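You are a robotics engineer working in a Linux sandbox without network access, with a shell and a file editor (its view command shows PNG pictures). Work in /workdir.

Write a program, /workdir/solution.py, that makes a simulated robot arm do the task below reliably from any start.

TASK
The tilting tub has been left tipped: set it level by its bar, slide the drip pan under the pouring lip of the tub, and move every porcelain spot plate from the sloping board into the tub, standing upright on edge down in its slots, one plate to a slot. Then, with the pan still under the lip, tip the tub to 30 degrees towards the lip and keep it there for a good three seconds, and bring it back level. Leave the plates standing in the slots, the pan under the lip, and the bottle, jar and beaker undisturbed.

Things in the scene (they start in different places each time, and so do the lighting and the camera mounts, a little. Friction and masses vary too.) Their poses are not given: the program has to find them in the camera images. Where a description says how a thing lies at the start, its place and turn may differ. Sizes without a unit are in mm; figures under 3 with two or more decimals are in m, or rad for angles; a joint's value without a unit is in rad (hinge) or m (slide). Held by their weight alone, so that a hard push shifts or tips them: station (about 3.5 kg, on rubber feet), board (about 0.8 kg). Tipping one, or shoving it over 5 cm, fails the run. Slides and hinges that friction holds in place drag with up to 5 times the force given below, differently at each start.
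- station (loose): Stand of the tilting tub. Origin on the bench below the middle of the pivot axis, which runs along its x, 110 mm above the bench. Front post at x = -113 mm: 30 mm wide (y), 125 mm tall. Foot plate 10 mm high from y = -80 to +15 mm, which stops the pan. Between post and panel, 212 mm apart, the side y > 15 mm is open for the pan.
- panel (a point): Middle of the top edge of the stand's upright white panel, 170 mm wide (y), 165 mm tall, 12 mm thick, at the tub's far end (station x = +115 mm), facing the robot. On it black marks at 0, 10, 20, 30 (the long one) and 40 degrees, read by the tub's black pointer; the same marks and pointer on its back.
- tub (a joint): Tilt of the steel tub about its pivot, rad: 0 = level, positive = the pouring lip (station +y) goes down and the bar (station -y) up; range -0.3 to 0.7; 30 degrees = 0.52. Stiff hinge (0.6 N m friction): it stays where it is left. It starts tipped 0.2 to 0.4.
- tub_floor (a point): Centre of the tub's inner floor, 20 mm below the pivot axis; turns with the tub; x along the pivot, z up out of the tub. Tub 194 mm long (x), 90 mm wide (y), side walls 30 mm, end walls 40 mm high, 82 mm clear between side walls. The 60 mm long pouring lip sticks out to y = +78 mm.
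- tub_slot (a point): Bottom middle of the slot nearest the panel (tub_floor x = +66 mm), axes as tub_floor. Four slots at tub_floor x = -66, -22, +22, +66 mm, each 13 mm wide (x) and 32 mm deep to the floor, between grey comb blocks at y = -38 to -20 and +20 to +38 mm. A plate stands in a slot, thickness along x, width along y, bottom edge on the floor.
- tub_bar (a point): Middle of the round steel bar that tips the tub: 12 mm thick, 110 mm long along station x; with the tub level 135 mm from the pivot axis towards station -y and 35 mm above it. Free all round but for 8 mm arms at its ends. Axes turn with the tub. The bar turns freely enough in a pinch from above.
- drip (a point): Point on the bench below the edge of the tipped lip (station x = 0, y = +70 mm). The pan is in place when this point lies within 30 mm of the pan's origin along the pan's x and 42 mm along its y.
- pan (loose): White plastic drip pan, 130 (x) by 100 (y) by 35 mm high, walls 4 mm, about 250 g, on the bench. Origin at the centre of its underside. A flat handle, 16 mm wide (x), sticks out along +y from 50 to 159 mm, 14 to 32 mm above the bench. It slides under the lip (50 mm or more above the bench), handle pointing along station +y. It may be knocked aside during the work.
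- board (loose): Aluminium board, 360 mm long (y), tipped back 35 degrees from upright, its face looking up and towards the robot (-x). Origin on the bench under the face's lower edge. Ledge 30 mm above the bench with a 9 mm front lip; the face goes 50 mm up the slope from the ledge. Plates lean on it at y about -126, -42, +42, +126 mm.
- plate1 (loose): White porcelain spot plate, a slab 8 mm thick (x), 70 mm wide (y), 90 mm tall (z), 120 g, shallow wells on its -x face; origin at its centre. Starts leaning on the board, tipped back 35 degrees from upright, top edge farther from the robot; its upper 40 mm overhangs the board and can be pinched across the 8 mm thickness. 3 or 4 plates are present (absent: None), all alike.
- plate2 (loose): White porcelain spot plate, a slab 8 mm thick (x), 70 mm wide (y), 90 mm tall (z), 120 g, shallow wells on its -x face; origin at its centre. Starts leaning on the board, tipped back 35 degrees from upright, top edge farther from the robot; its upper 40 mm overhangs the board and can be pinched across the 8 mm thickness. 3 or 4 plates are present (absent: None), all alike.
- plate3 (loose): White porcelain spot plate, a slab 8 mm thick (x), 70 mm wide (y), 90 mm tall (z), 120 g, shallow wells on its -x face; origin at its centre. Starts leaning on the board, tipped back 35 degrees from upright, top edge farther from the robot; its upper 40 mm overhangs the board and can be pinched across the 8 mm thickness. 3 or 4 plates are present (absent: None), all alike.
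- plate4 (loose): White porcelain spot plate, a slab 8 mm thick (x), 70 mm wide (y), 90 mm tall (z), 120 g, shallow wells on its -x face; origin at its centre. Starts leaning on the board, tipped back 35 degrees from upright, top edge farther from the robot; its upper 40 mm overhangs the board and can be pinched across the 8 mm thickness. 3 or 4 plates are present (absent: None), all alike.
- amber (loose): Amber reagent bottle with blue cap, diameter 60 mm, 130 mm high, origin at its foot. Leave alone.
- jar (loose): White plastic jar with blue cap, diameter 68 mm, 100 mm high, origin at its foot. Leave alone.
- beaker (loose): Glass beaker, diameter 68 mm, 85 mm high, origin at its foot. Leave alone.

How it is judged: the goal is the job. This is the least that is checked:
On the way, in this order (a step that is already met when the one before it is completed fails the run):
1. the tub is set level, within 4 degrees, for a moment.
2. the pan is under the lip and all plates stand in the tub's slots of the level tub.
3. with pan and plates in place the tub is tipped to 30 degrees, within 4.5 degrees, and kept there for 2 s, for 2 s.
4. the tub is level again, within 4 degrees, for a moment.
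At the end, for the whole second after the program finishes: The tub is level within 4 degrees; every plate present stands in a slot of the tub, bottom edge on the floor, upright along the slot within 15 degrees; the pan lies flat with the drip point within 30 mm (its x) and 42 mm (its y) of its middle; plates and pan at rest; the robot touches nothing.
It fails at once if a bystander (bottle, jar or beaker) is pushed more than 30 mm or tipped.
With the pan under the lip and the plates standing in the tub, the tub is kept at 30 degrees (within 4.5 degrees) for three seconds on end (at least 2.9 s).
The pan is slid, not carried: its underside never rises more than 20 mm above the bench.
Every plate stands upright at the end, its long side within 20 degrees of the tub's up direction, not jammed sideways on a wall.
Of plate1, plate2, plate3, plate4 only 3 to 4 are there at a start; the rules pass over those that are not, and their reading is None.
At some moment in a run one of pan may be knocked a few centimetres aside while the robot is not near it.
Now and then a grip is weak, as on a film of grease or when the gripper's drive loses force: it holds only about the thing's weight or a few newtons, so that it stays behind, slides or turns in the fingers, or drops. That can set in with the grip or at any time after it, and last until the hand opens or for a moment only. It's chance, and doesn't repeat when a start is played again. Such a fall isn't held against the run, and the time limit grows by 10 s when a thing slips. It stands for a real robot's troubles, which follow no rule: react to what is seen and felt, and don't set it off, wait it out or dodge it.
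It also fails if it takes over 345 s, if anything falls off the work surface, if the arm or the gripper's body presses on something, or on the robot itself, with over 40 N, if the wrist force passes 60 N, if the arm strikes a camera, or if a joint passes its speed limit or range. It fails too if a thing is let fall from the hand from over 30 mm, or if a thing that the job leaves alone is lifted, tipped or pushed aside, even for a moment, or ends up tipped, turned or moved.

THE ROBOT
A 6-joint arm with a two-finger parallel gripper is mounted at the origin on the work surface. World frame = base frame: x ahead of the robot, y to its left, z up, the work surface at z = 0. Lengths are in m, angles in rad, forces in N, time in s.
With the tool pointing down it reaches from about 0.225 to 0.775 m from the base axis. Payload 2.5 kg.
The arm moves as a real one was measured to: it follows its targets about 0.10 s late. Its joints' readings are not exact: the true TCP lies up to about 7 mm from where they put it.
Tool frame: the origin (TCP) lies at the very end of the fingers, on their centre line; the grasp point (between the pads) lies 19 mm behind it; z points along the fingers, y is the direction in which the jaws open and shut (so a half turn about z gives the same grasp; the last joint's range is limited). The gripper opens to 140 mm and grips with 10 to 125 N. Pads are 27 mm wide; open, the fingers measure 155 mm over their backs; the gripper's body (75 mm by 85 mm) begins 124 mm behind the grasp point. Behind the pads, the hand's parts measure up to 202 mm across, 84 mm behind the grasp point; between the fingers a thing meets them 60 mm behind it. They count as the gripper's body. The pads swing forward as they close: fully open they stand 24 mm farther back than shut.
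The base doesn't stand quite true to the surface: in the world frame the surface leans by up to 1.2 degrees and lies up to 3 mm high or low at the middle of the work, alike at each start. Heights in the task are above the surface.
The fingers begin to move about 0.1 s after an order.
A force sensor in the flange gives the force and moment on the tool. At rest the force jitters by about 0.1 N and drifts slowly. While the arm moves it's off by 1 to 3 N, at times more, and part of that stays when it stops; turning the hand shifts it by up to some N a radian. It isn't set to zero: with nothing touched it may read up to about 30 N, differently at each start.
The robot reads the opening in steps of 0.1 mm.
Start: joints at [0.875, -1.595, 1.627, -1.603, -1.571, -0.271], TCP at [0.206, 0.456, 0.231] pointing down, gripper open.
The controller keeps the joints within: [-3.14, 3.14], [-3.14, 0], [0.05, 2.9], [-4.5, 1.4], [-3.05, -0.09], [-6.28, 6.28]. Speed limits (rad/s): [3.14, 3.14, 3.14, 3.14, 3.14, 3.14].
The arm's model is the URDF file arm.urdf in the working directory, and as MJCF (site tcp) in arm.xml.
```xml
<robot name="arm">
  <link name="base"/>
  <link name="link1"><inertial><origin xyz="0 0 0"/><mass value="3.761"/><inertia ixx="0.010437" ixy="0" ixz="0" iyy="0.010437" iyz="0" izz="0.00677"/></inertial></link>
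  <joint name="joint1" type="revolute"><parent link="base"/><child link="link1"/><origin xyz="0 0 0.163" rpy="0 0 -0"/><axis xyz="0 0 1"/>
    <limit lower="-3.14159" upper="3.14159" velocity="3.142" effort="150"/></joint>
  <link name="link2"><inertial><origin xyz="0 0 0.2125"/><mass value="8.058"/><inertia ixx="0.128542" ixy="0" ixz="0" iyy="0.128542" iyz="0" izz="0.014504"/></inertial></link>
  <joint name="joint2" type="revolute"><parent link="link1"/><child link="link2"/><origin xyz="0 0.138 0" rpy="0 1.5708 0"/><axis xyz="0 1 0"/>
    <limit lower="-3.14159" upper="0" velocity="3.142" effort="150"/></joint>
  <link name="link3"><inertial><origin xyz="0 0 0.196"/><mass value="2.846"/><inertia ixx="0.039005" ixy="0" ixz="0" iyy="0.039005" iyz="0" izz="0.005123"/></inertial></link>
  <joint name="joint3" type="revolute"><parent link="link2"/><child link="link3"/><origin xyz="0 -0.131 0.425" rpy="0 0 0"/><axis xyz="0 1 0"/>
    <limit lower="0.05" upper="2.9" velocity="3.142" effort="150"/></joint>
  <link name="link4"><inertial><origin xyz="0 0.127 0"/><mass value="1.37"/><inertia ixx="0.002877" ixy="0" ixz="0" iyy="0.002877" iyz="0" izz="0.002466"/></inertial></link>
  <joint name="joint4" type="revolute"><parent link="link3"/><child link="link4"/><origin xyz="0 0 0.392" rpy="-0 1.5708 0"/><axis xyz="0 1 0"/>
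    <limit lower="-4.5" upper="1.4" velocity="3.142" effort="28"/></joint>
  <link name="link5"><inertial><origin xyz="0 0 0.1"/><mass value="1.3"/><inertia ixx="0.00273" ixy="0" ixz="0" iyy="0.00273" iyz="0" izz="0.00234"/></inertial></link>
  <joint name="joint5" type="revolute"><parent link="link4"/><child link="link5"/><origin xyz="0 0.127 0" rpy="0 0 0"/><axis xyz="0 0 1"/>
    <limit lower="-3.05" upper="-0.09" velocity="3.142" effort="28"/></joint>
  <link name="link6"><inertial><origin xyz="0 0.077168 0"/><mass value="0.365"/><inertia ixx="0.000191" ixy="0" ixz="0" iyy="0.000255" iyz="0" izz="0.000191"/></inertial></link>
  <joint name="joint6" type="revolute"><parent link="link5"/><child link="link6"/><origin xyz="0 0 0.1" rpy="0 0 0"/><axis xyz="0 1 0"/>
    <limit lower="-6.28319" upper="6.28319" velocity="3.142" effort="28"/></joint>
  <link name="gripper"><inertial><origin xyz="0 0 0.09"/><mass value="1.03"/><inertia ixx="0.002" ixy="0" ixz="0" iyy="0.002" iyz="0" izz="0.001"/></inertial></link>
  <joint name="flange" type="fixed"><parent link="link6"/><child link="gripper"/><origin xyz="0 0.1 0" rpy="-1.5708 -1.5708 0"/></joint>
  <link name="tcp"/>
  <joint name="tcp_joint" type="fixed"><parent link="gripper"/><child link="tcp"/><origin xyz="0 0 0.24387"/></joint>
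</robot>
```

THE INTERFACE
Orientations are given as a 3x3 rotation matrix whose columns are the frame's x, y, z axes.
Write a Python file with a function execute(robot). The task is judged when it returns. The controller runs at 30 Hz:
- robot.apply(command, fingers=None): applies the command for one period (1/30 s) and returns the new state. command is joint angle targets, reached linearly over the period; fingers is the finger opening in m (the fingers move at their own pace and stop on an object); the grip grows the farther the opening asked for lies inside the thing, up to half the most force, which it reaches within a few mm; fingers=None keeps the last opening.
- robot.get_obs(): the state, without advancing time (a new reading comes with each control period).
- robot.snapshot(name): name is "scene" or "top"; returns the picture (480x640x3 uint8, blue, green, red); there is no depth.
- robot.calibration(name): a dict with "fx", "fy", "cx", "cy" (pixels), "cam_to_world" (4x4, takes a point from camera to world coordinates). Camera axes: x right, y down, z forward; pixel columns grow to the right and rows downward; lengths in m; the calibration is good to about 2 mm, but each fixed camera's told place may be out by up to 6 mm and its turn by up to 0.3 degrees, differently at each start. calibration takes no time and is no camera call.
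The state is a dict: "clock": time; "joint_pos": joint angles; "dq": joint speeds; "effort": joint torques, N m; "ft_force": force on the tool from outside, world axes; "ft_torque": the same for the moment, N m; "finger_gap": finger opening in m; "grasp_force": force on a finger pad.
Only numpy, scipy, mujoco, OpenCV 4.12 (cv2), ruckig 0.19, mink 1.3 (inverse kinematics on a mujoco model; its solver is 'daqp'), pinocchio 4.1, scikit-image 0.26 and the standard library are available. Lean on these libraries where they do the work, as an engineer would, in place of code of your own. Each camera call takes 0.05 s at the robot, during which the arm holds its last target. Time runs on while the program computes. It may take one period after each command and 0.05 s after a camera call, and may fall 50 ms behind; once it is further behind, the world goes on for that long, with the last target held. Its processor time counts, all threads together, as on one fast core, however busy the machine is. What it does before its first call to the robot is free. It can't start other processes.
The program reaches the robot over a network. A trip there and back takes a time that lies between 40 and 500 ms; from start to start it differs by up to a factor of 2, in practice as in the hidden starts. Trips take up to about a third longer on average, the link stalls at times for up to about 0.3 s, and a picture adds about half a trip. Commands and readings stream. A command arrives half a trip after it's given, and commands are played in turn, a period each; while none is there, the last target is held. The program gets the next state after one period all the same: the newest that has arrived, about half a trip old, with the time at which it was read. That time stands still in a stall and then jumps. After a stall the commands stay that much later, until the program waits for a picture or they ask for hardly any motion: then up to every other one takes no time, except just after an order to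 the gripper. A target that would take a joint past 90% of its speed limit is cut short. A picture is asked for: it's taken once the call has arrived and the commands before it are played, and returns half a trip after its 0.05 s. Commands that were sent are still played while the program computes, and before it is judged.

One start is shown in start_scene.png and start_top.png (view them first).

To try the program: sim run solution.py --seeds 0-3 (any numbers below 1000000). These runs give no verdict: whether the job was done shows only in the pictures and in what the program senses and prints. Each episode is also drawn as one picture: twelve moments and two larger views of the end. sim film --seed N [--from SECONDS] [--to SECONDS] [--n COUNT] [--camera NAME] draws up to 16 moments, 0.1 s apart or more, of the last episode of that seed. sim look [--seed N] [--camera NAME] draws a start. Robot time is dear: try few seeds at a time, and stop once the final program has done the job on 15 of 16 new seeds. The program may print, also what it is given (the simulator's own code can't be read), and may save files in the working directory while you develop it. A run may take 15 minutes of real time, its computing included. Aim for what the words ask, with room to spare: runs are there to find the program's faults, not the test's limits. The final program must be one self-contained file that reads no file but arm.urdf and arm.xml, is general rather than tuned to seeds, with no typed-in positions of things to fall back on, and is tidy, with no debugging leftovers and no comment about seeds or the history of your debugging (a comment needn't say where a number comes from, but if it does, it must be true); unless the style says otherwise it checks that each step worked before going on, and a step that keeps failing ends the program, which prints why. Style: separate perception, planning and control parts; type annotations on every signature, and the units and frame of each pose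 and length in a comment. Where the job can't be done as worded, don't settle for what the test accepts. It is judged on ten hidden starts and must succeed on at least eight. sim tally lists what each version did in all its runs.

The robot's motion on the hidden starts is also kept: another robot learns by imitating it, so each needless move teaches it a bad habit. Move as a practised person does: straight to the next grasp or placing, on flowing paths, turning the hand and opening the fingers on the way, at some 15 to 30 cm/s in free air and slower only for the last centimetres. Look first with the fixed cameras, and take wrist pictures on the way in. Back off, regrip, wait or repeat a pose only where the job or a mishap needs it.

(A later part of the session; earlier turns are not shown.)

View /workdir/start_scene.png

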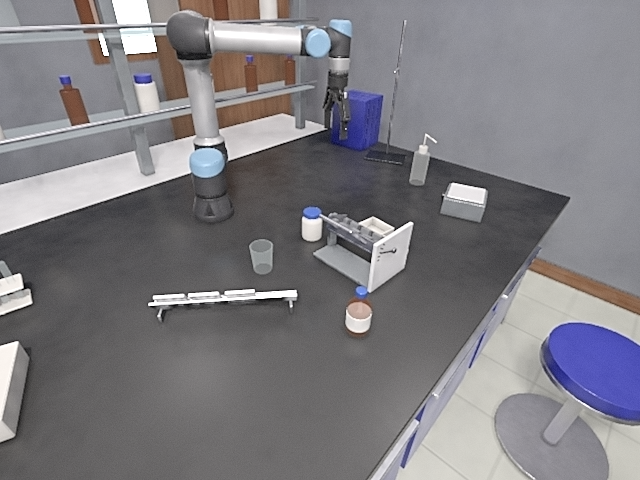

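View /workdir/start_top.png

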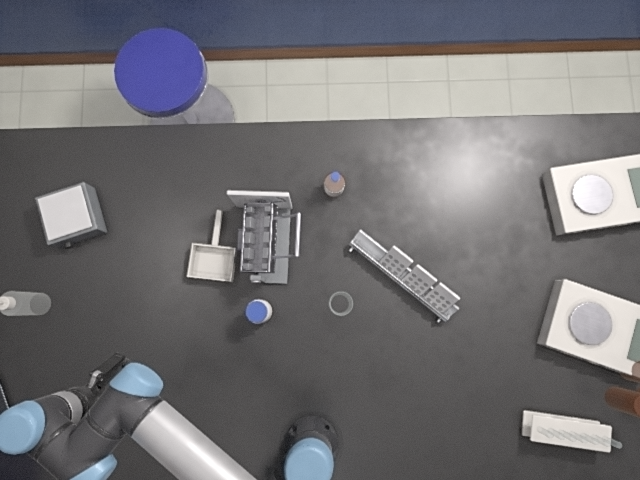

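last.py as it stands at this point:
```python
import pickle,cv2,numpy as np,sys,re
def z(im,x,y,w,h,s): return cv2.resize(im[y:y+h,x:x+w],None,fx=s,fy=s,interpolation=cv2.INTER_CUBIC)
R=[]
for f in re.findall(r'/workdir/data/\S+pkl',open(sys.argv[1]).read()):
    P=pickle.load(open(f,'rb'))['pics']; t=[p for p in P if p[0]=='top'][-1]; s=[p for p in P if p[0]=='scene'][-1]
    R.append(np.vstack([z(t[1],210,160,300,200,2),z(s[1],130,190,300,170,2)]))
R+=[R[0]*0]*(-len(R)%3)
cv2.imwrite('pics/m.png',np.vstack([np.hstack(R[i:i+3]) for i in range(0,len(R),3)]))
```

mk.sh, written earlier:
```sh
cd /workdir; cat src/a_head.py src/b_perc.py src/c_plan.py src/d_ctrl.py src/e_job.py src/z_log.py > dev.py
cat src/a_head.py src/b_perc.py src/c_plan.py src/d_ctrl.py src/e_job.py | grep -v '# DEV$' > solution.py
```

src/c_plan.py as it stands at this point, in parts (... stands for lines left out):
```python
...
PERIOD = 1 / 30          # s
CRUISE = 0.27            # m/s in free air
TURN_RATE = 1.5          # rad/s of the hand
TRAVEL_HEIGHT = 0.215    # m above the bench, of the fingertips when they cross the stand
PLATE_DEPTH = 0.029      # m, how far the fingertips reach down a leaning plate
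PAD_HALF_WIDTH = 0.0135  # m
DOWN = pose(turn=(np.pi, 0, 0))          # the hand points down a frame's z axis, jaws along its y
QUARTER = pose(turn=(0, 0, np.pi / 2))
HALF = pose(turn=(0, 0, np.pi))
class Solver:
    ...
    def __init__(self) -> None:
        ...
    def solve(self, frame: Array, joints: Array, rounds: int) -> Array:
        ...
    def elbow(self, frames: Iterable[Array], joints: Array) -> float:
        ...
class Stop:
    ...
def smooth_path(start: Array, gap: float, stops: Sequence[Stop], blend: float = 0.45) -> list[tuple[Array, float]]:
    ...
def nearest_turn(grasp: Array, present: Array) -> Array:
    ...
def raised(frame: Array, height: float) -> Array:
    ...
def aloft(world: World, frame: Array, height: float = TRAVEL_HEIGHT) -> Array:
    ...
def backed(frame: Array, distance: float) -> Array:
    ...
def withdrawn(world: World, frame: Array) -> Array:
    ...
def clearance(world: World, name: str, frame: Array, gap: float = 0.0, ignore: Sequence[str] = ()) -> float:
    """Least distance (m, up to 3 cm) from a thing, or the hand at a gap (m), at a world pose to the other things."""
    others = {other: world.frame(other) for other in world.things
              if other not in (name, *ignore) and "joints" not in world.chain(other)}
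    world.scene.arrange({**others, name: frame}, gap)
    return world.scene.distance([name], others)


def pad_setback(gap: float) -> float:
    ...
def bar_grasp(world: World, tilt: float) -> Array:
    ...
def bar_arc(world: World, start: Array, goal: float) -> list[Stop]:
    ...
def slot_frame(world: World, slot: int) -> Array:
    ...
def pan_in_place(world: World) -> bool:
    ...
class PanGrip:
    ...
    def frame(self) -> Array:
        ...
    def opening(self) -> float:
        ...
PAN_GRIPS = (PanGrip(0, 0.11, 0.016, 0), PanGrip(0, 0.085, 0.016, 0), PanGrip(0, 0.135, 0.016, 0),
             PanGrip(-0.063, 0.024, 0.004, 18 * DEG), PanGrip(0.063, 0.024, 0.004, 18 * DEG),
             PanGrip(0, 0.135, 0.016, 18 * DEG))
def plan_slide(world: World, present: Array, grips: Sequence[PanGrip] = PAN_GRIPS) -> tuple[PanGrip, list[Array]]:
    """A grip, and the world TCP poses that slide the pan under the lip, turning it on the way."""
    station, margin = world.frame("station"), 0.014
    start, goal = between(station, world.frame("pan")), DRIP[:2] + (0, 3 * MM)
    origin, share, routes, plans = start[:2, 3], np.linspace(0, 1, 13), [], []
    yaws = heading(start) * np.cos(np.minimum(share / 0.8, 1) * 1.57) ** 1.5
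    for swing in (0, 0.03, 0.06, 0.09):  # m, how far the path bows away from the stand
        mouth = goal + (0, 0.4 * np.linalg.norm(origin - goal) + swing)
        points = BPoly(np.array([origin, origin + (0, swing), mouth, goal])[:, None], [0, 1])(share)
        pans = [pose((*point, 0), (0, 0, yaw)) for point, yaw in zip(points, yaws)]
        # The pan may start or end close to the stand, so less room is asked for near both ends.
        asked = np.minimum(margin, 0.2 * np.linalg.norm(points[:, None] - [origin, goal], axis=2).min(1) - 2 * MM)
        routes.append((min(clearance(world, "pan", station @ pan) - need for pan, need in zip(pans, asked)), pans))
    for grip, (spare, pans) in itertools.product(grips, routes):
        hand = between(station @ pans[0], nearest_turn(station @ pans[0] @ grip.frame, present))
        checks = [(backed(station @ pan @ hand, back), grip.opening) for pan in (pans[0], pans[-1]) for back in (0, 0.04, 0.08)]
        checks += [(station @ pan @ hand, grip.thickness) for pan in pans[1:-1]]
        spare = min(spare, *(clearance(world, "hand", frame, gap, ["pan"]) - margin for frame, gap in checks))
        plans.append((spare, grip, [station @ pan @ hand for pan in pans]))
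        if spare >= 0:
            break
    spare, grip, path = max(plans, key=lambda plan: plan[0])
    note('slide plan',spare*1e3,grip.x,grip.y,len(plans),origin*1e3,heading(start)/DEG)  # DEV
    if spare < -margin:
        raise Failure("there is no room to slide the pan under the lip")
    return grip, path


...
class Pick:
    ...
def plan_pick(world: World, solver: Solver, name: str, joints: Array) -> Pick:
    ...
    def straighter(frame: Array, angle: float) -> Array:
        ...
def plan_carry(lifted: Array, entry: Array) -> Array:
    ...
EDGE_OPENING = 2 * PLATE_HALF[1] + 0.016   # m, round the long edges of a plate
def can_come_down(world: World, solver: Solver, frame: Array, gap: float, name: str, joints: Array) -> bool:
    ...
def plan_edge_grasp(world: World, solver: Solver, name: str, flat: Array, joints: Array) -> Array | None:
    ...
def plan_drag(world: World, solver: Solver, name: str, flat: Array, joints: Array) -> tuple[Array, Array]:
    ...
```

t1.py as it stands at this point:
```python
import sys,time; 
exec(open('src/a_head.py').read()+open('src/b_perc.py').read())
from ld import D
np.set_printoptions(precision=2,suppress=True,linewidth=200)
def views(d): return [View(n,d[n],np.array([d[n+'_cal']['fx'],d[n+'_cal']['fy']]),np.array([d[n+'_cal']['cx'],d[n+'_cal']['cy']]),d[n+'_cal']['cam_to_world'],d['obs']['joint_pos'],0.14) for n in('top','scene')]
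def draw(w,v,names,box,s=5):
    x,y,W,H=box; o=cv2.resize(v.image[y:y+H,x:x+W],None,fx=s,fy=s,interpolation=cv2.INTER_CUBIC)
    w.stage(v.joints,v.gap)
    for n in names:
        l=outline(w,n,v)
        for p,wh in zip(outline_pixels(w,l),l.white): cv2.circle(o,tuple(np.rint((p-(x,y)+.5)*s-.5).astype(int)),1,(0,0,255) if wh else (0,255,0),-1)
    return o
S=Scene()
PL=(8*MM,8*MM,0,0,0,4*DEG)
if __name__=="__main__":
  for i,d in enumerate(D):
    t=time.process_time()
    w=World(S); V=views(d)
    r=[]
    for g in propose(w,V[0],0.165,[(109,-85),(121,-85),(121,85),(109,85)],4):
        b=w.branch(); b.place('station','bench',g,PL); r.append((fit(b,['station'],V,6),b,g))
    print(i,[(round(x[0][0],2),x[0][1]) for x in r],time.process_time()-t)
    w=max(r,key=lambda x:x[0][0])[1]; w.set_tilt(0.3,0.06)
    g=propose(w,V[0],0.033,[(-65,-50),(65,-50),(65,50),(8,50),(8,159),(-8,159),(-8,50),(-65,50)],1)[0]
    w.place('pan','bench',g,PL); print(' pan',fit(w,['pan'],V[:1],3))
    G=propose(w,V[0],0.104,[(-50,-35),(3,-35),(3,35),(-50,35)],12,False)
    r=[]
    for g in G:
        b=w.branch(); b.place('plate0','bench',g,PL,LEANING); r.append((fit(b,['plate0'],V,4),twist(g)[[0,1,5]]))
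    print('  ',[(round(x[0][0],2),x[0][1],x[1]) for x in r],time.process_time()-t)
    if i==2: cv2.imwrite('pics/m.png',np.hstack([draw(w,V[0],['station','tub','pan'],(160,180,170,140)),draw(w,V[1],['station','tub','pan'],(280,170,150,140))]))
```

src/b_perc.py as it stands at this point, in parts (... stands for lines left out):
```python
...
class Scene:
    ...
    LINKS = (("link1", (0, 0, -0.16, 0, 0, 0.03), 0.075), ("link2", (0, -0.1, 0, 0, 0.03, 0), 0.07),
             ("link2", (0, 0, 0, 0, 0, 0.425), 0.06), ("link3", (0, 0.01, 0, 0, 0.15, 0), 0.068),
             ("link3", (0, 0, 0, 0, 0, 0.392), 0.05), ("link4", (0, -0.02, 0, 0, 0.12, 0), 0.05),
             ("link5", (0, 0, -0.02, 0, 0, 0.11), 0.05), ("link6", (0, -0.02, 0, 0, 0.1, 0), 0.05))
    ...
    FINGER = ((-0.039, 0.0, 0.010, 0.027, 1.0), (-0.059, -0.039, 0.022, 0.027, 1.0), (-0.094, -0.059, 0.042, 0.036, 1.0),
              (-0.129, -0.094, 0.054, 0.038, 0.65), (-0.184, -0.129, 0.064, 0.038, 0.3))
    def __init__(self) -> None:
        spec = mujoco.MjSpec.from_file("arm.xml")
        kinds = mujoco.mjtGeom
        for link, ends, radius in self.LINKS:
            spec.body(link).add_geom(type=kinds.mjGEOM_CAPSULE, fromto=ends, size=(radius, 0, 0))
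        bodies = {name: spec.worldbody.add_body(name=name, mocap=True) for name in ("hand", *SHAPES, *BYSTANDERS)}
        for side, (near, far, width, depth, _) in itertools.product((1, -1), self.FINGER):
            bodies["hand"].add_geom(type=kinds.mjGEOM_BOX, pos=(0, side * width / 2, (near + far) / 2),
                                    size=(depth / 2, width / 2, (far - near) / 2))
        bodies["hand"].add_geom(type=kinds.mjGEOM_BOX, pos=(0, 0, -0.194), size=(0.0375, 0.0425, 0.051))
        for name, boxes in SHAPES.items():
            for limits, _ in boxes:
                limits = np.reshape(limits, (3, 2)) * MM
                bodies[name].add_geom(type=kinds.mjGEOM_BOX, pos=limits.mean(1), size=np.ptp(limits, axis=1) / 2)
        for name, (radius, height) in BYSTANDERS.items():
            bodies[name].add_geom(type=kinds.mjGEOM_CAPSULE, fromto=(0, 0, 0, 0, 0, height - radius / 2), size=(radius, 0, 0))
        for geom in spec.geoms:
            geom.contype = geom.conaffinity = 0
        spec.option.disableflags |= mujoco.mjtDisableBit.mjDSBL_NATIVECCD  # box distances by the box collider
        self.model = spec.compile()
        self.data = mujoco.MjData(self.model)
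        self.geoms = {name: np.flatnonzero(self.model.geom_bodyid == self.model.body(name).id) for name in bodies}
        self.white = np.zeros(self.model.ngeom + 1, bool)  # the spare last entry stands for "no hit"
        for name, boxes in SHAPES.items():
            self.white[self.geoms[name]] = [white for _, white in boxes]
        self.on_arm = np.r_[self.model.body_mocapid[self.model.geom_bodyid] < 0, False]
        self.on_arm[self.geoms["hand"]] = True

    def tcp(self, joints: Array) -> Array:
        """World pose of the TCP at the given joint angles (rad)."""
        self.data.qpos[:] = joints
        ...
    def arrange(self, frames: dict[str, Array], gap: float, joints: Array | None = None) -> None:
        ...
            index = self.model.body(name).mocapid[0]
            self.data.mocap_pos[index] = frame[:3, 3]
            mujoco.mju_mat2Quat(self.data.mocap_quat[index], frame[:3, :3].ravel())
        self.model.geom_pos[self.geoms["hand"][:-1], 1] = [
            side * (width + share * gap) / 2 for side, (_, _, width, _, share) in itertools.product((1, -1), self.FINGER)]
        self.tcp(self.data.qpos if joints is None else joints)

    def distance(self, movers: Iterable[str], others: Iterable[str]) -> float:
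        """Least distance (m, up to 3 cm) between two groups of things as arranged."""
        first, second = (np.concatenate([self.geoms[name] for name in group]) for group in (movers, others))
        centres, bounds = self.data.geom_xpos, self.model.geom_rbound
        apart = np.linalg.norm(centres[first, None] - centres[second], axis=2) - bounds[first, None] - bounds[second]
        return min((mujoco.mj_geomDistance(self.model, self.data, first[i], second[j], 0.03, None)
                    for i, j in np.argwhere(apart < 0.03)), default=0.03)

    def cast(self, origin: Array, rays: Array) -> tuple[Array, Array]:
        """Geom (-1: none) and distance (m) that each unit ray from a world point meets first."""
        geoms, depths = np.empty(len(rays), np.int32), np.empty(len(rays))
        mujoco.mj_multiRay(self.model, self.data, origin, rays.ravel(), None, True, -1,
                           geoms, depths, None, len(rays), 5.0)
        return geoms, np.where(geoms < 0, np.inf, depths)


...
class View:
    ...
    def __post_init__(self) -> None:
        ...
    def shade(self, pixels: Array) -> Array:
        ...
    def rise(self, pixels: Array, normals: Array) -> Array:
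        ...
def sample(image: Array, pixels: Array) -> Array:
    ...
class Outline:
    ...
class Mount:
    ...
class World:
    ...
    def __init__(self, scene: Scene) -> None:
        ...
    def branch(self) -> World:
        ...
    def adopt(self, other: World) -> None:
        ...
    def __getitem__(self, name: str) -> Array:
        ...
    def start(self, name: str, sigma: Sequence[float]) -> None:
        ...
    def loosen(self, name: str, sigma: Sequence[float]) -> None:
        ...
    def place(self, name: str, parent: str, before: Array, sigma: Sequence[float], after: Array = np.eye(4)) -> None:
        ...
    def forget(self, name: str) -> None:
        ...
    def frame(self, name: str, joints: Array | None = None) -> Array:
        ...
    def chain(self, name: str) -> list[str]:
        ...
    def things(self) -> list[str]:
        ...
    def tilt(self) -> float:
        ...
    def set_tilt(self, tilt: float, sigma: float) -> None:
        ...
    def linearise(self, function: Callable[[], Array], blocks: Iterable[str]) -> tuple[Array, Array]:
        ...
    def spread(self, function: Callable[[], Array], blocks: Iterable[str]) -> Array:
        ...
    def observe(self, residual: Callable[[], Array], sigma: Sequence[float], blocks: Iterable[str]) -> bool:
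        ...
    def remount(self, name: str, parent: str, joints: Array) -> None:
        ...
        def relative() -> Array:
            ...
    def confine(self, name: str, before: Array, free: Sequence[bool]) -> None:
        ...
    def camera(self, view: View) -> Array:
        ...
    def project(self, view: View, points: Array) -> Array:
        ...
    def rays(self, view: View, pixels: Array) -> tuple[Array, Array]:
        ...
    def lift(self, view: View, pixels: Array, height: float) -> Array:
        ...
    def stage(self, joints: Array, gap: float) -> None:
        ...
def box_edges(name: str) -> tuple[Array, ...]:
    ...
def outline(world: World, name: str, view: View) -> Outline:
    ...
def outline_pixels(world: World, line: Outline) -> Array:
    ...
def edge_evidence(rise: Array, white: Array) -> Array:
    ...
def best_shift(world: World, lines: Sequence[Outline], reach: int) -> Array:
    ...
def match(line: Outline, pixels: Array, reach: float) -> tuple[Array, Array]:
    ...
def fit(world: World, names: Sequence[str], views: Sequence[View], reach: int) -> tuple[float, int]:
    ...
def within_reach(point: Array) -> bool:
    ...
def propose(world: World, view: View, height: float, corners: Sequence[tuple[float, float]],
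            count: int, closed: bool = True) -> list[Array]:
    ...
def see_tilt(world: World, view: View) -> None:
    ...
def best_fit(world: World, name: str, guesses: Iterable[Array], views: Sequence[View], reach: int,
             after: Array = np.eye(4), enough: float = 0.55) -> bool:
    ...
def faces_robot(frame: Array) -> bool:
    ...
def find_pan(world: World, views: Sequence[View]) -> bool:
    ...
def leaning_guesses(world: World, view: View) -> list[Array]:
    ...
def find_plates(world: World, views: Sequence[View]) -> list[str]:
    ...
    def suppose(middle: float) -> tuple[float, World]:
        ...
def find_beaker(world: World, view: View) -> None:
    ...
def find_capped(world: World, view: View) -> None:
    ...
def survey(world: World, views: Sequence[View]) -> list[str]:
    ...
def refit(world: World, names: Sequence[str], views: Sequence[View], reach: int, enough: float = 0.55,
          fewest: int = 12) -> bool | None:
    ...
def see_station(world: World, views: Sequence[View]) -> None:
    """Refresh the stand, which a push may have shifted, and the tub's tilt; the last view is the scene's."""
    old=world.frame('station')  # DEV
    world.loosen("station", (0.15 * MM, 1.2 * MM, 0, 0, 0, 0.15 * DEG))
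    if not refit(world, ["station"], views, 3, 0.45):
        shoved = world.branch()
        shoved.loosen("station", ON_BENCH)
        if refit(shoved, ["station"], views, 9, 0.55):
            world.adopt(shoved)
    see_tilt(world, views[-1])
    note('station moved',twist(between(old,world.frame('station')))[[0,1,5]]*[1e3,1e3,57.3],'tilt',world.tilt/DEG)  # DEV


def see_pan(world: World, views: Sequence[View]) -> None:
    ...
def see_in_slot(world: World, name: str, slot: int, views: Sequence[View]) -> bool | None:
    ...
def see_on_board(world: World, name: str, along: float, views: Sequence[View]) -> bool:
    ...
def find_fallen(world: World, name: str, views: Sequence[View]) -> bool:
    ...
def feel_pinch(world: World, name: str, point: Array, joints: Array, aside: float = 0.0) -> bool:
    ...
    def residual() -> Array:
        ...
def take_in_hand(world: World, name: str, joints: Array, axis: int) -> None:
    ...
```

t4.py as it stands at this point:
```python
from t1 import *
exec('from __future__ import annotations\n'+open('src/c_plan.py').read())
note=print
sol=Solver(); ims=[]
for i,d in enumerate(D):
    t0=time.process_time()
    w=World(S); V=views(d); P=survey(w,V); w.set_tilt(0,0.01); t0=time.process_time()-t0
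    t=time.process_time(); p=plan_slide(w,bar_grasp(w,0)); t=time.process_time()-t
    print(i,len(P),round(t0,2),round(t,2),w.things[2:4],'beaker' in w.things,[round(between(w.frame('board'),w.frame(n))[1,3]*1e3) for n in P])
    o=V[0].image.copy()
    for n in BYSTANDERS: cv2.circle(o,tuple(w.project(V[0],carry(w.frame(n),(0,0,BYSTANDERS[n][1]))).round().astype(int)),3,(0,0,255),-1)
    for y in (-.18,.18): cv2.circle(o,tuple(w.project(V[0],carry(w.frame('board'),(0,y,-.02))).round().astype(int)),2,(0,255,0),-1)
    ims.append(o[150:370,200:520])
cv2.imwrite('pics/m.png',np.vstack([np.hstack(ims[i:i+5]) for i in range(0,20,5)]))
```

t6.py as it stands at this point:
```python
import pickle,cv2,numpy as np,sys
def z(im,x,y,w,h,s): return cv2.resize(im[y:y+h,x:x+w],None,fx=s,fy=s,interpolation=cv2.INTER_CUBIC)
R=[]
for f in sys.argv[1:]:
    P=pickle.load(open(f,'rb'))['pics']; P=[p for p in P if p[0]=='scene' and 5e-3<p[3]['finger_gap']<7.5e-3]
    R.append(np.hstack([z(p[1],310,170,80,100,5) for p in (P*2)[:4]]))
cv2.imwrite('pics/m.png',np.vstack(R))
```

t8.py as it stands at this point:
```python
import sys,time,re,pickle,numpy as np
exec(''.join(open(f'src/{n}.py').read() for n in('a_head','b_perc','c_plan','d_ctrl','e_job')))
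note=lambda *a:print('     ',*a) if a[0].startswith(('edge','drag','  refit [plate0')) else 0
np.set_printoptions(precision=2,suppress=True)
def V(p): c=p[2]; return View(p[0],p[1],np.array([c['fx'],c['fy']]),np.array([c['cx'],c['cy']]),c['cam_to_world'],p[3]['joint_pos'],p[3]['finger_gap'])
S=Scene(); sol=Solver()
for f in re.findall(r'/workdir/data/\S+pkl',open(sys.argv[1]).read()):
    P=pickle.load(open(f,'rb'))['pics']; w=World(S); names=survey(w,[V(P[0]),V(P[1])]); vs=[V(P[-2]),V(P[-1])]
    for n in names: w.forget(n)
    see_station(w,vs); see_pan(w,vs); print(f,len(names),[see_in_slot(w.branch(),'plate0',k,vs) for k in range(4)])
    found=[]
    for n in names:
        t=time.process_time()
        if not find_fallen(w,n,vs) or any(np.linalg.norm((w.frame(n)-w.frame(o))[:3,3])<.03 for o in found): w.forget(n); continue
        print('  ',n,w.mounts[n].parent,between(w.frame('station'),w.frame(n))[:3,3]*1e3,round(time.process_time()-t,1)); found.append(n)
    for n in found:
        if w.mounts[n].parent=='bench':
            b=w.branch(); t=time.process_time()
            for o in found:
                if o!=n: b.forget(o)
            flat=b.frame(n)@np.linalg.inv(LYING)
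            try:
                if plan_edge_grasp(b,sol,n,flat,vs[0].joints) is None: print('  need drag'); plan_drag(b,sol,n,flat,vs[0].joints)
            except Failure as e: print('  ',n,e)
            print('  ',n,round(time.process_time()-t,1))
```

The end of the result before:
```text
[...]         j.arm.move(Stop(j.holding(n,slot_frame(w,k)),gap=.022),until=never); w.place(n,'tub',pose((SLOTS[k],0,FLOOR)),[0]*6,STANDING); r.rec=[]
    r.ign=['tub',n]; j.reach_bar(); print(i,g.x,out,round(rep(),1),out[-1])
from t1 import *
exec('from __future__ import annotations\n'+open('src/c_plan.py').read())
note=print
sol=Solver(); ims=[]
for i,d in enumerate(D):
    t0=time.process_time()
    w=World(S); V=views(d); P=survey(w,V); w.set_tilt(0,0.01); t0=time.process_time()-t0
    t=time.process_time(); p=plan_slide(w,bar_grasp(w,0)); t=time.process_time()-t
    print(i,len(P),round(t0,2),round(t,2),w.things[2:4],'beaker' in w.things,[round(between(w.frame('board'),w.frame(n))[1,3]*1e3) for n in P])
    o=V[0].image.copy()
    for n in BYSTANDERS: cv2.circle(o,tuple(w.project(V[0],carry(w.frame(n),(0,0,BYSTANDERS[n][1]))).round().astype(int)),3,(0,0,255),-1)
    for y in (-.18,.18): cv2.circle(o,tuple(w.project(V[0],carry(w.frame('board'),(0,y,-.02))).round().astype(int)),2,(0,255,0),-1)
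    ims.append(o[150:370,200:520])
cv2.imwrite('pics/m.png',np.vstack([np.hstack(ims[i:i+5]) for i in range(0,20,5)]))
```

```bash
cd /workdir && export OMP_NUM_THREADS=1 OPENBLAS_NUM_THREADS=1 && sh mk.sh && python t4.py 2>&1 | grep 'slide plan' | cut -c1-60 > /tmp/old.txt; python - <<'E'
p='src/b_perc.py'; s=open(p).read()
a=s.index('    def distance(self'); b=s.index('    def cast(self')
s=s[:a]+'''    def distance(self, mover: str, others: Iterable[str]) -> float:
        """Distance (m, up to 3 cm, negative if they overlap) from a thing to others as arranged.

        It is the widest gap along a separating axis, which never overstates the room.
        """
        pairs = np.array(list(itertools.product(self.geoms[mover], np.concatenate([self.geoms[name] for name in others]))))
        own = self.data.geom_xmat[pairs].reshape(-1, 2, 3, 3).swapaxes(2, 3)
        apart = np.diff(self.data.geom_xpos[pairs], axis=1)
        axes = np.hstack([own[:, 0], own[:, 1], np.cross(own[:, 0, :, None], own[:, 1, None]).reshape(-1, 9, 3), apart]) + 1e-9
        axes /= np.linalg.norm(axes, axis=2, keepdims=True)
        extents = np.abs(axes @ (own * self.core[pairs][..., None]).reshape(-1, 6, 3).swapaxes(1, 2)).sum(2)
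        gaps = (np.abs(np.sum(axes * apart, 2)) - extents).max(1) - self.skin[pairs].sum(1)
        return min(float(gaps.min()), 0.03)

'''+s[b:]
s=s.replace('''        spec.option.disableflags |= mujoco.mjtDisableBit.mjDSBL_NATIVECCD  # box distances by the box collider
''','')
s=s.replace('''        self.on_arm[self.geoms["hand"]] = True
''','''        self.on_arm[self.geoms["hand"]] = True
        # Every geom as a box (half sizes, m) with a skin (m) round it.
        size, capsule = self.model.geom_size, self.model.geom_type == kinds.mjGEOM_CAPSULE
        self.core, self.skin = np.where(capsule[:, None], np.outer(size[:, 1], (0, 0, 1)), size), capsule * size[:, 0]
''')
open(p,'w').write(s)
p='src/c_plan.py'; s=open(p).read()
s=s.replace("world.scene.distance([name], others)","world.scene.distance(name, others)")
open(p,'w').write(s)
E
sh mk.sh; head -3 t1.py; python t4.py 2>&1 | grep 'slide plan' | cut -c1-60 > /tmp/new.txt; paste /tmp/old.txt /tmp/new.txt; python t12.py logs/drop3.txt
```

```text
import sys,time; 
exec(open('src/a_head.py').read()+open('src/b_perc.py').read())
from ld import D
slide plan 4.149326201270101 0 0.11 1 [-106.66  181.02] -98.	slide plan 4.149326164740235 0 0.11 1 [-106.66  181.02] -98.
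slide plan 7.913065558331786 0 0.11 1 [-180.03  157.14] -91.	slide plan 5.59609220782773 0 0.11 1 [-180.03  157.14] -91.1
slide plan 9.99757898070173 0 0.11 1 [-92.94 267.09] -94.967	slide plan 9.997578925679496 0 0.11 1 [-92.94 267.09] -94.96
slide plan 9.997946188776382 0 0.11 1 [-172.36  236.66] -80.	slide plan 9.99794614108526 0 0.11 1 [-172.36  236.66] -80.5
slide plan 8.266477347786303 -0.063 0.024 13 [-73.96 146.46]	slide plan 6.37863901594375 0 0.135 9 [-73.96 146.46] -82.86
slide plan 9.99802636985512 0 0.11 1 [-127.    284.64] -77.4	slide plan 9.99802631907065 0 0.11 1 [-127.    284.64] -77.4
slide plan 9.997698319990977 0 0.11 1 [-31.95 271.27] -90.28	slide plan 9.997698267621868 0 0.11 1 [-31.95 271.27] -90.28
slide plan 8.26650959317927 -0.063 0.024 13 [-121.91  157.69	slide plan 8.266509530037462 -0.063 0.024 13 [-121.91  157.6
slide plan 9.997282259999828 0 0.11 1 [-62.89 258.63] -106.6	slide plan 9.997282202494697 0 0.11 1 [-62.89 258.63] -106.6
slide plan 9.997849525247393 0 0.11 1 [-16.59 196.05] -84.35	slide plan 9.997849467883068 0 0.11 1 [-16.59 196.05] -84.35
slide plan 9.997884550507514 0 0.11 1 [-145.11  226.99] -82.	slide plan 9.997884501607045 0 0.11 1 [-145.11  226.99] -82.
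slide plan 9.998111212779406 0 0.11 1 [-126.37  301.17] -74.	slide plan 9.998111165622948 0 0.11 1 [-126.37  301.17] -74.
slide plan 9.998482140889116 0 0.11 1 [-112.95  176.01] -59.	slide plan 9.998482091417555 0 0.11 1 [-112.95  176.01] -59.
slide plan 9.997692006429437 0 0.11 1 [-95.72 204.88] -90.53	slide plan 9.997691955786507 0 0.11 1 [-95.72 204.88] -90.53
slide plan 8.266508321454403 -0.063 0.024 13 [-99.33 145.79]	slide plan 8.266508255482618 -0.063 0.024 13 [-99.33 145.79]
slide plan 8.266475784375274 -0.063 0.024 13 [-113.66  116.7	slide plan 8.266475722321356 -0.063 0.024 13 [-113.66  116.7
slide plan 9.99760187628834 0 0.11 1 [-94.23 271.92] -94.069	slide plan 9.997601824570905 0 0.11 1 [-94.23 271.92] -94.06
slide plan 9.997598142729753 0 0.11 1 [-88.51 235.76] -94.21	slide plan 9.99759809067474 0 0.11 1 [-88.51 235.76] -94.216
slide plan 9.997656871929424 0 0.085 5 [-172.45  150.9 ] -91	slide plan 9.997656824194038 0 0.085 5 [-172.45  150.9 ] -91
slide plan 9.997960357507516 0 0.11 1 [-66.12 226.26] -80.00	slide plan 9.997960309844023 0 0.11 1 [-66.12 226.26] -80.00
/workdir/data/r_215844_232.pkl [ -60.35 -117.96    4.  ] clear -0.008000000064271578
 presses 18
   0.04 g.................Yggggg
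   0.07 g.................YYYggg
   0.11 Y...................gggg
   0.16 Y...................gggg
   0.22 Y...................ggpp
/workdir/data/r_215875_233.pkl [ -15.1  -131.84    4.  ] clear 0.004008344609172321
 presses 2
   0.04 .............gggggg.....
   0.07 .............gggggg.....
   0.11 .............gggggg.....
   0.16 .............gggggg.....
   0.22 .............gggggg.....
/workdir/data/r_215860_235.pkl [-24.25 -64.75   4.  ] clear -0.008000000182410691
 presses 0
   0.04 ........................
   0.07 ........................
   0.11 ........................
   0.16 ........................
   0.22 ........................
/workdir/data/r_215862_238.pkl [-159.2  -213.59    4.  ] clear -0.03665381564391967
 presses 2
   0.04 ........................
   0.07 ........................
   0.11 ........................
   0.16 ........................
   0.22 ........................
```

```bash
cd /workdir && sh mk.sh && cat dev.py src/x3.py > dev2.py && sim run dev2.py --seeds 10,14,15,16 | sed 's/np.float64//g' > logs/drop4.txt; grep -v -e refit -e 'pan at' -e pinch -e 'station moved' -e 'bar aside' -e 'turned' logs/drop4.txt | cut -c1-170; python last.py logs/drop4.txt
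```

```text
seed 10: ran (23.67 s, 2.23 s of it while the program computed)
  peaks (forces smoothed over 0.04 s; joint_speed as a share of its limit): {'wrist_N': 15.32, 'joint_speed': 0.51}
  printed:
    [10.2] pick plan 1 [(0.91)]
    [12.9] plate grip 5.418 62.328
    [14.7] carry stopped [ -51.74 -271.94  240.41] 0.0 0.191
    [15.9] MISHAP
    Trying to plate: the plate slipped.
    [19.0] found bench [ -59.37 -117.63    4.  ]
    a fallen plate lies where the hand can't get at it
    /workdir/data/r_219737_388.pkl
seed 14: ran (23.81 s, 2.3 s of it while the program computed)
  peaks (forces smoothed over 0.04 s; joint_speed as a share of its limit): {'wrist_N': 14.23, 'joint_speed': 0.41}
  printed:
    [9.3] pick plan 1 [(0.79)]
    [12.2] plate grip 5.418 62.186
    [14.0] carry stopped [ -65.8  -293.85  239.4 ] 0.006 0.196
    [15.3] MISHAP
    Trying to plate: the plate slipped.
    [18.8] found bench [-60.75 -69.17   4.  ]
    a fallen plate lies where the hand can't get at it
    /workdir/data/r_219714_394.pkl
seed 15: ran (47.73 s, 3.43 s of it while the program computed)
  peaks (forces smoothed over 0.04 s; joint_speed as a share of its limit): {'wrist_N': 14.27, 'joint_speed': 0.76}
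  printed:
    [9.2] pick plan 1 [(0.68)]
    [12.3] plate grip 5.418 62.161
    [14.0] carry stopped [  -8.62 -338.39  233.86] 0.083 0.193
    [15.2] MISHAP
    Trying to plate: the plate slipped.
    [18.5] found bench [ -21.37 -152.11    4.  ]
    [18.5] edge grasp 45.0 0.015
    [25.1] touched at 0.916
    [25.9] edge grip 44.634
    [33.1] pick plan 2 [(0.4), (0.49)]
    [36.2] plate grip 5.676 62.89
    [37.3] carry stopped [  97.83 -298.7    85.07] 62.591 0.003
    [39.0] MISHAP
    Trying to plate: the plate ran into something.
    [43.1] found bench [-56.43  24.01   4.  ]
    a fallen plate lies where the hand can't get at it
    /workdir/data/r_220102_391.pkl
seed 16: ran (24.1 s, 1.52 s of it while the program computed)
  peaks (forces smoothed over 0.04 s; joint_speed as a share of its limit): {'wrist_N': 14.17, 'joint_speed': 0.45}
  printed:
    [9.6] pick plan 1 [(1.08)]
    [12.3] plate grip 5.418 62.042
    [14.2] carry stopped [ -68.17 -264.2   244.3 ] 0.0 0.183
    [16.0] MISHAP
    Trying to plate: the plate slipped.
    [19.3] found bench [-86.54 -91.6    4.  ]
    a fallen plate lies where the hand can't get at it
    /workdir/data/r_219745_393.pkl
seed 10 drawn, picture: /workdir/pics/film_70_10.png
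seed 14 drawn, picture: /workdir/pics/film_70_14.png
seed 15 drawn, picture: /workdir/pics/film_70_15.png
seed 16 drawn, picture: /workdir/pics/film_70_16.png
4 run
```

```bash
cd /workdir && sim film --seed 15 --from 30 --to 41 --n 12; grep -A60 'seed 15: ran' logs/drop4.txt | sed -n 8,32p | cut -c1-140
```

```text
picture: /workdir/pics/part_3_15.png
    [8.4]   refit ['pan'] ['top'] 0.949 136
    [8.4] pan at [-113.42  116.79  -82.41]
    [9.2] pick plan 1 [(0.68)]
    [12.3]   refit ['pan'] ['top'] 0.934 136
    [12.3] pan at [-113.49  116.88  -82.49]
    [12.3] plate grip 5.418 62.161
    [14.0] carry stopped [  -8.62 -338.39  233.86] 0.083 0.193
    [14.7]   refit ['plate1'] ['top'] 0.0 7
    [15.2]   refit ['plate1'] ['top', 'scene'] 0.42 38
    [15.2] MISHAP
    Trying to plate: the plate slipped.
    [18.5]   refit ['station'] ['top', 'scene'] 0.973 121
    [18.5] station moved [-0.11  0.24  0.01] tilt 0.626
    [18.5]   refit ['pan'] ['top', 'scene'] 0.939 148
    [18.5] pan at [-113.55  116.63  -82.44]
    [18.5]   refit ['plate1'] ['top', 'scene'] 0.081 52
    [18.5]   refit ['plate1'] ['top', 'scene'] 0.089 37
    [18.5]   refit ['plate1'] ['top', 'scene'] 0.072 41
    [18.5] found bench [ -21.37 -152.11    4.  ]
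    [18.5] edge grasp 45.0 0.015
    [25.1] touched at 0.916
    [25.9] edge grip 44.634
    [33.1]   refit ['plate1'] ['top', 'scene'] 0.909 20
    [33.1] pick plan 2 [(0.4), (0.49)]
    [36.2]   refit ['pan'] ['top'] 0.007 136
```

View /workdir/pics/part_3_15.png

```bash
cd /workdir && grep -A60 'seed 15: ran' logs/drop4.txt | sed -n 32,48p | cut -c1-140; python pl.py data/r_220102_391.pkl:35:40; python - <<'E'
import pickle,cv2,numpy as np
P=pickle.load(open('data/r_220102_391.pkl','rb'))['pics']
print([(p[0],round(p[3]['clock'],1)) for p in P])
ims=[cv2.resize(p[1][160:360,210:510] if p[0]=='top' else p[1][170:370,130:430],None,fx=2,fy=2,interpolation=cv2.INTER_CUBIC) for p in P if 32<p[3]['clock']<44][:9]
ims+=[ims[0]*0]*(9-len(ims))
cv2.imwrite('pics/m.png',np.vstack([np.hstack(ims[i:i+3]) for i in (0,3,6)]))
E
```

View /workdir/pics/m.png

View /workdir/pics/p.png

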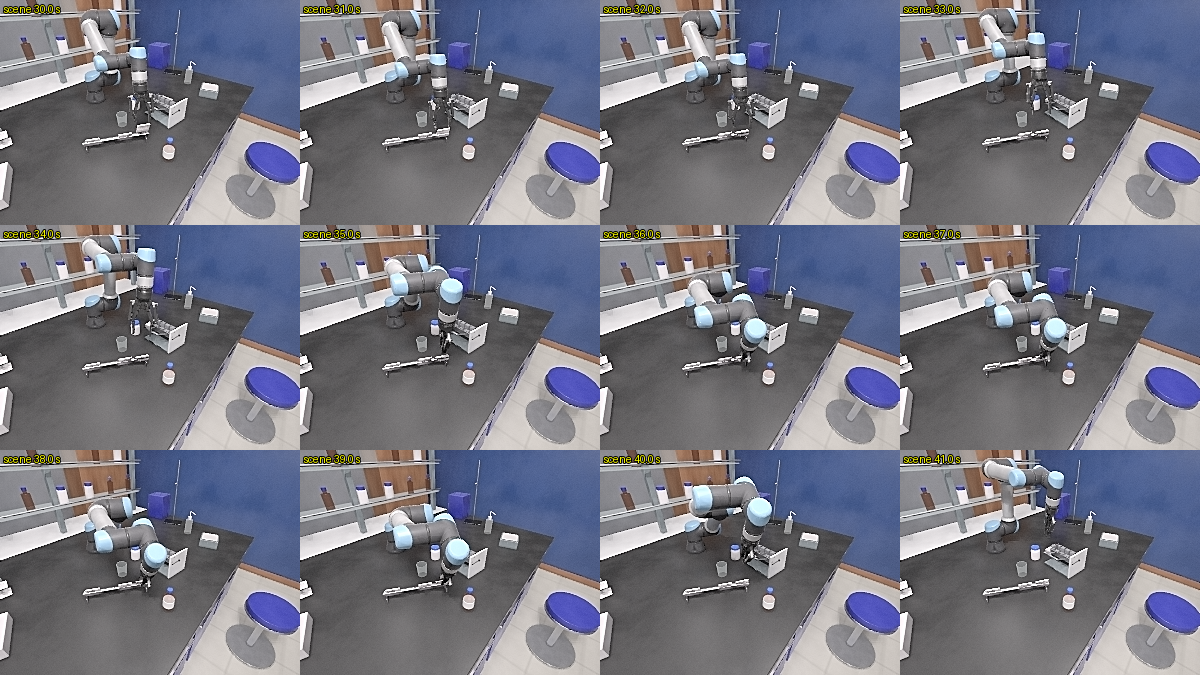

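```text
    [36.2]   refit ['pan'] ['top'] 0.007 136
    [36.2] pan at [-181.88   94.85  -83.87]
    [36.2] plate grip 5.676 62.89
    [37.3] carry stopped [  97.83 -298.7    85.07] 62.591 0.003
    [37.9]   refit ['plate1'] ['top'] 0.194 19
    [38.3]   refit ['plate1'] ['top', 'scene'] 0.242 20
    [39.0] MISHAP
    Trying to plate: the plate ran into something.
    [43.1]   refit ['station'] ['top', 'scene'] 0.963 121
    [43.1] station moved [-0.07  0.17 -0.03] tilt 0.603
    [43.1]   refit ['pan'] ['top', 'scene'] 0.97 165
    [43.1] pan at [-181.81   94.6   -83.86]
    [43.1]   refit ['plate1'] ['top', 'scene'] 0.116 54
    [43.1]   refit ['plate1'] ['top', 'scene'] 0.086 38
    [43.1]   refit ['plate1'] ['top', 'scene'] 0.053 37
    [43.1]   refit ['plate1'] ['top', 'scene'] 0.508 47
    [43.1]   refit ['plate1'] ['top', 'scene'] 0.468 47
[('top', 0.2), ('scene', 0.4), ('scene', 8.0), ('top', 8.4), ('top', 12.2), ('top', 14.7), ('top', 15.0), ('scene', 15.2), ('top', 18.3), ('scene', 18.5), ('top', 32.9), ('scene', 33.1), ('top', 36.1), ('top', 37.9), ('top', 38.1), ('scene', 38.3), ('top', 42.9), ('scene', 43.1), ('top', 46.1), ('scene', 46.4)]
```

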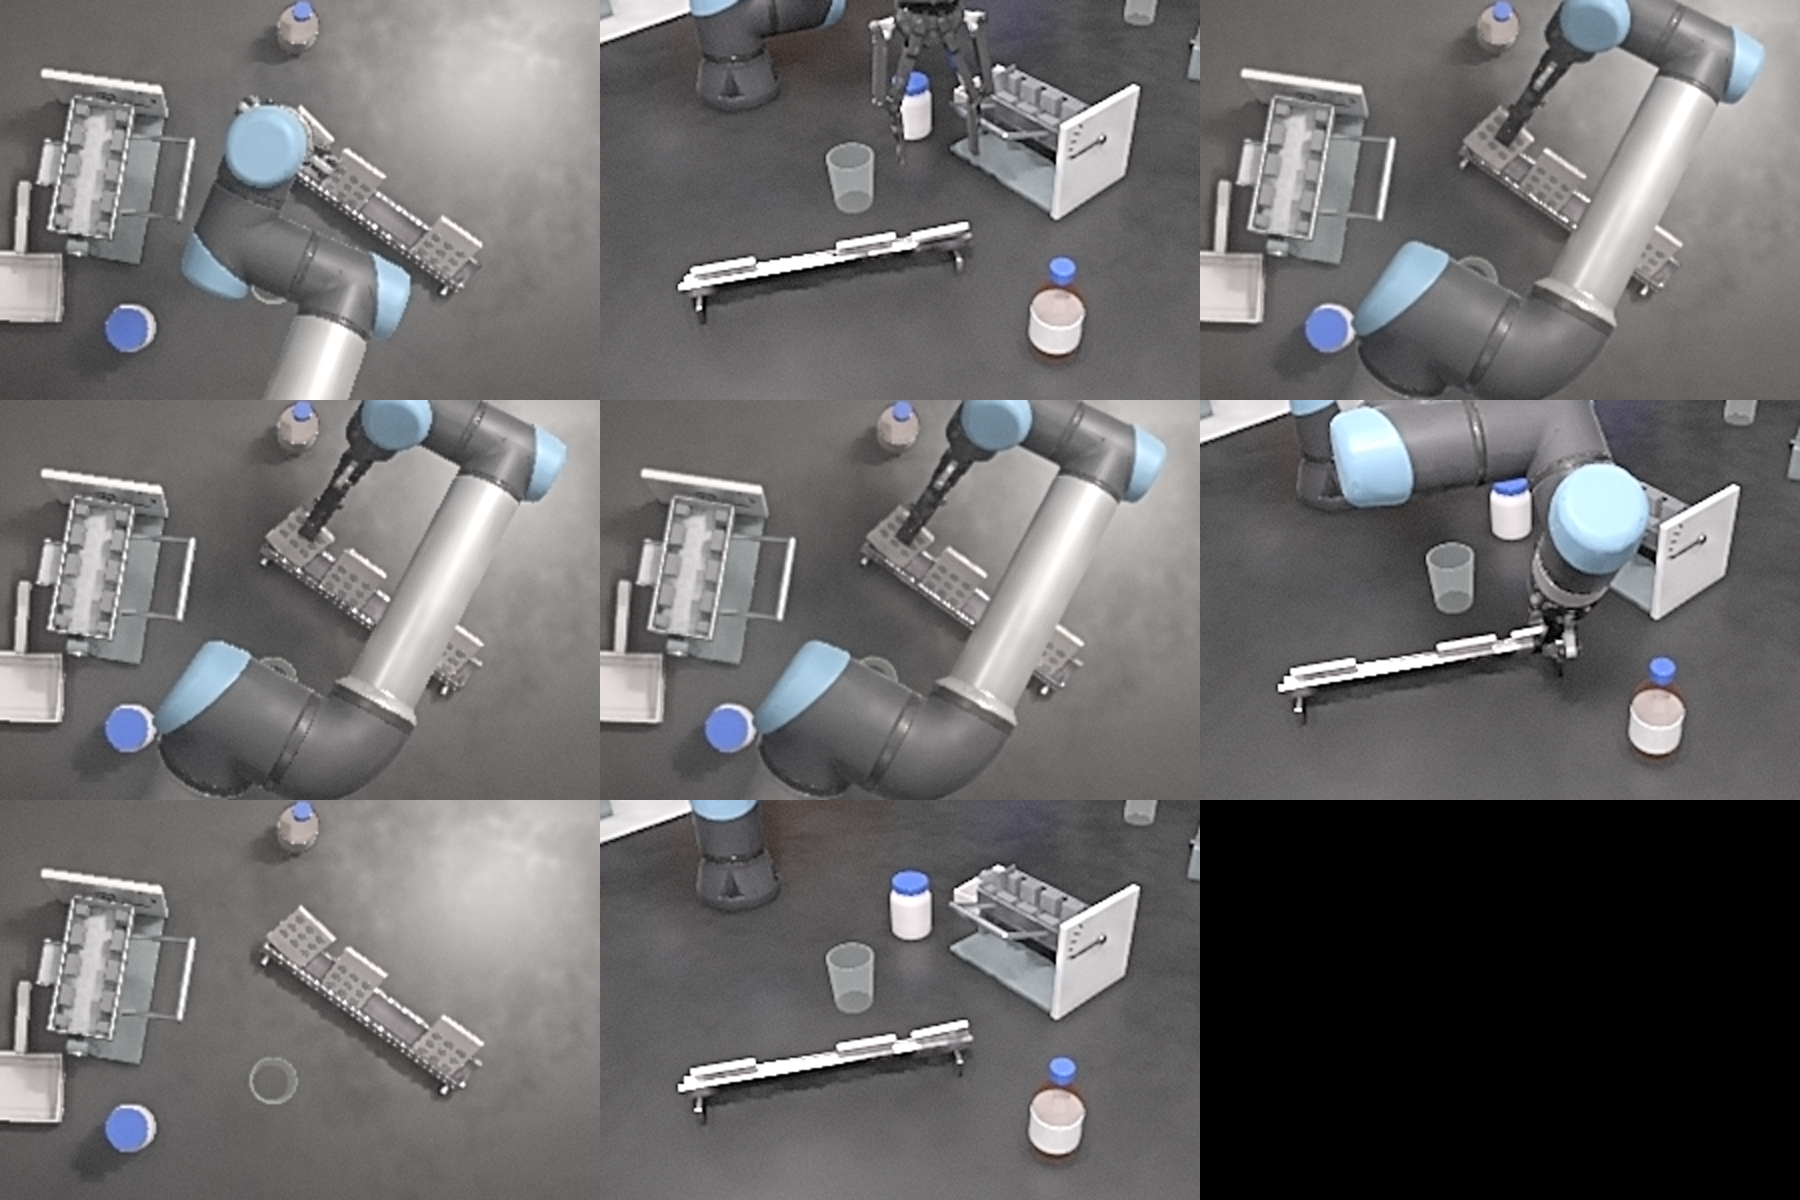

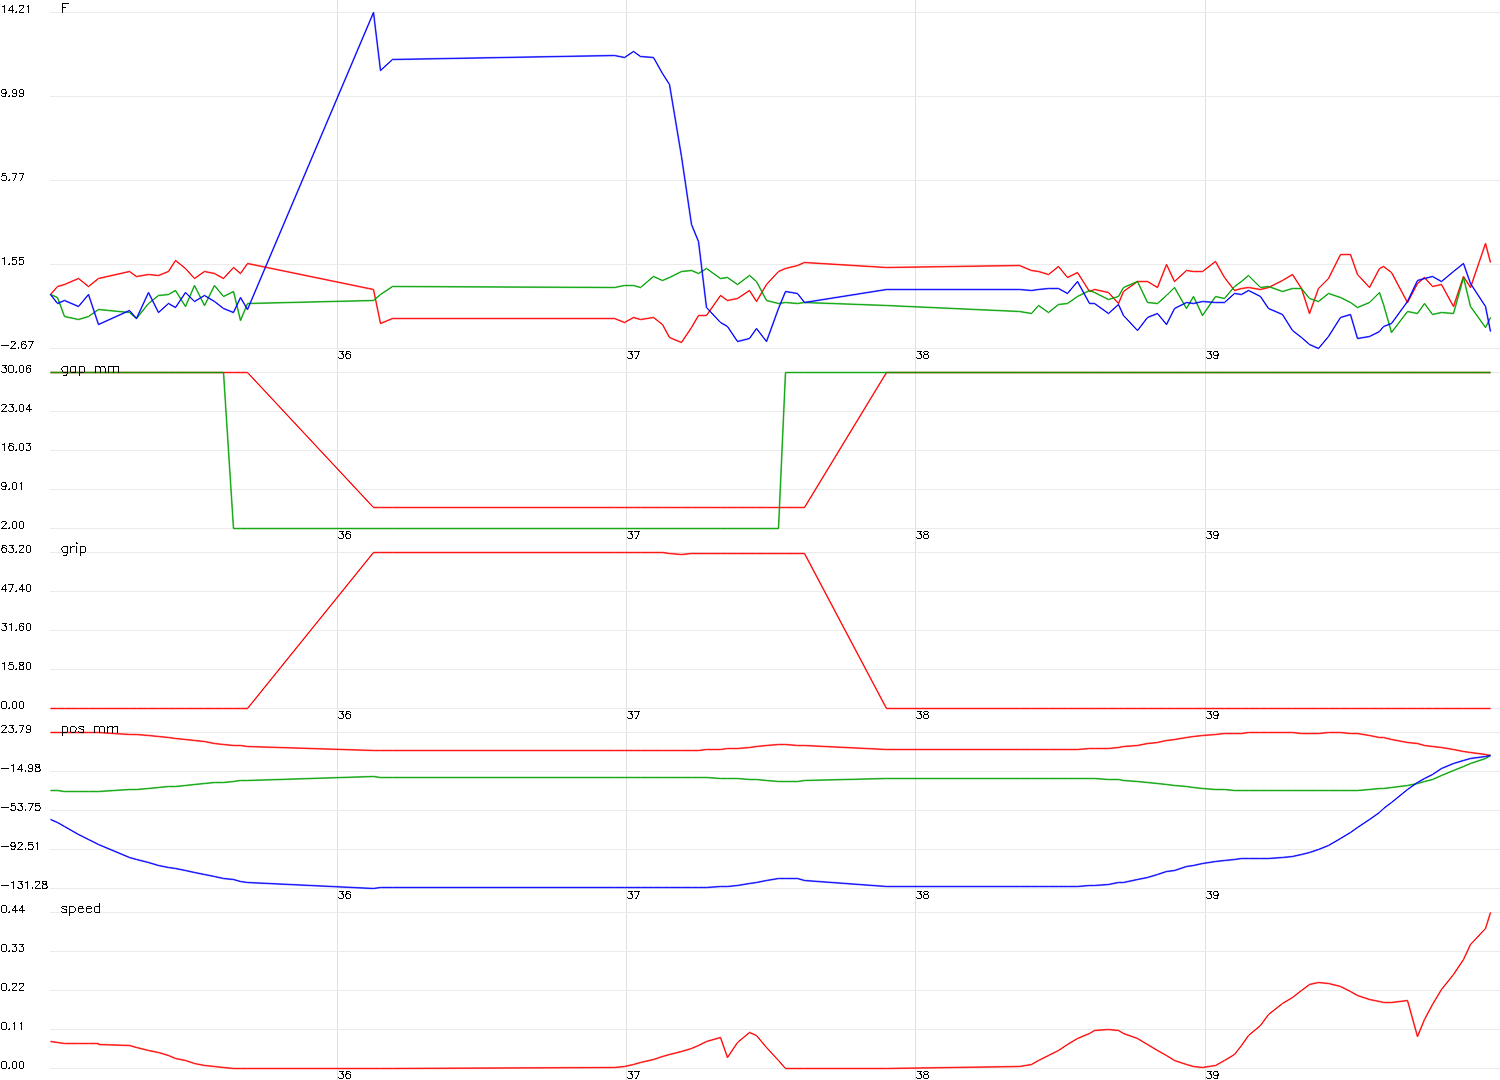

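```bash
cd /workdir && export OMP_NUM_THREADS=1 OPENBLAS_NUM_THREADS=1 && cat > t16.py <<'E'
exec(open('t8.py').read().split('for f in re')[0])
note=lambda *a:0
P=pickle.load(open('data/r_220102_391.pkl','rb'))['pics']; w=World(S); names=survey(w,[V(P[0]),V(P[1])])[::-1]
w.set_tilt(0,.01); name=names[1]; w.forget(name)
for vs in ([V(P[10]),V(P[11])],[V(P[13])],[V(P[14]),V(P[15])],[V(P[-2]),V(P[-1])]):
  for sg in ((2*MM,8*MM,MM,0,0,2*DEG),(2*MM,8*MM,4*MM,0,2*DEG,2*DEG),(3*MM,8*MM,6*MM,2*DEG,3*DEG,2*DEG)):
    t=w.branch(); t.place(name,'board',pose((0,.14,0)),sg); r=fit(t,[name],vs,5); print(r,t[name]*np.r_[[1e3]*3,[57]*3])
  print()
E
python t16.py
```

```text
(0.9664804469273742, 17) [-0.55 -7.49  0.01  0.    0.    2.02]
(1.0, 17) [-0.36 -7.2   0.08  0.   -0.16  1.65]
(1.0, 17) [-0.47 -6.78 -0.09  0.63 -0.11  1.55]

(0.1866028708133971, 20) [-3.19  3.35 -0.81  0.    0.    1.04]
(0.3989071038251366, 18) [ -3.47   3.03 -14.99   0.    -2.71   0.7 ]
(0.41379310344827586, 20) [ -3.98   2.83 -16.81   0.64  -2.11   0.31]

(0.14117647058823526, 25) [-2.69  4.63 -0.67  0.    0.   -0.45]
(0.3119266055045872, 21) [ -3.5    4.03 -15.06   0.    -2.24   0.85]
(0.4495798319327731, 23) [ -3.19   3.89 -16.94   0.96  -2.86   0.5 ]

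(0.5294117647058826, 47) [-2.29 -7.41  0.95  0.    0.    2.39]
(0.522267206477733, 49) [-1.03 -6.76  3.77  0.   -0.9   1.71]
(0.8329764453961458, 46) [-0.43 -2.24  3.81  7.62 -1.96  0.46]
```

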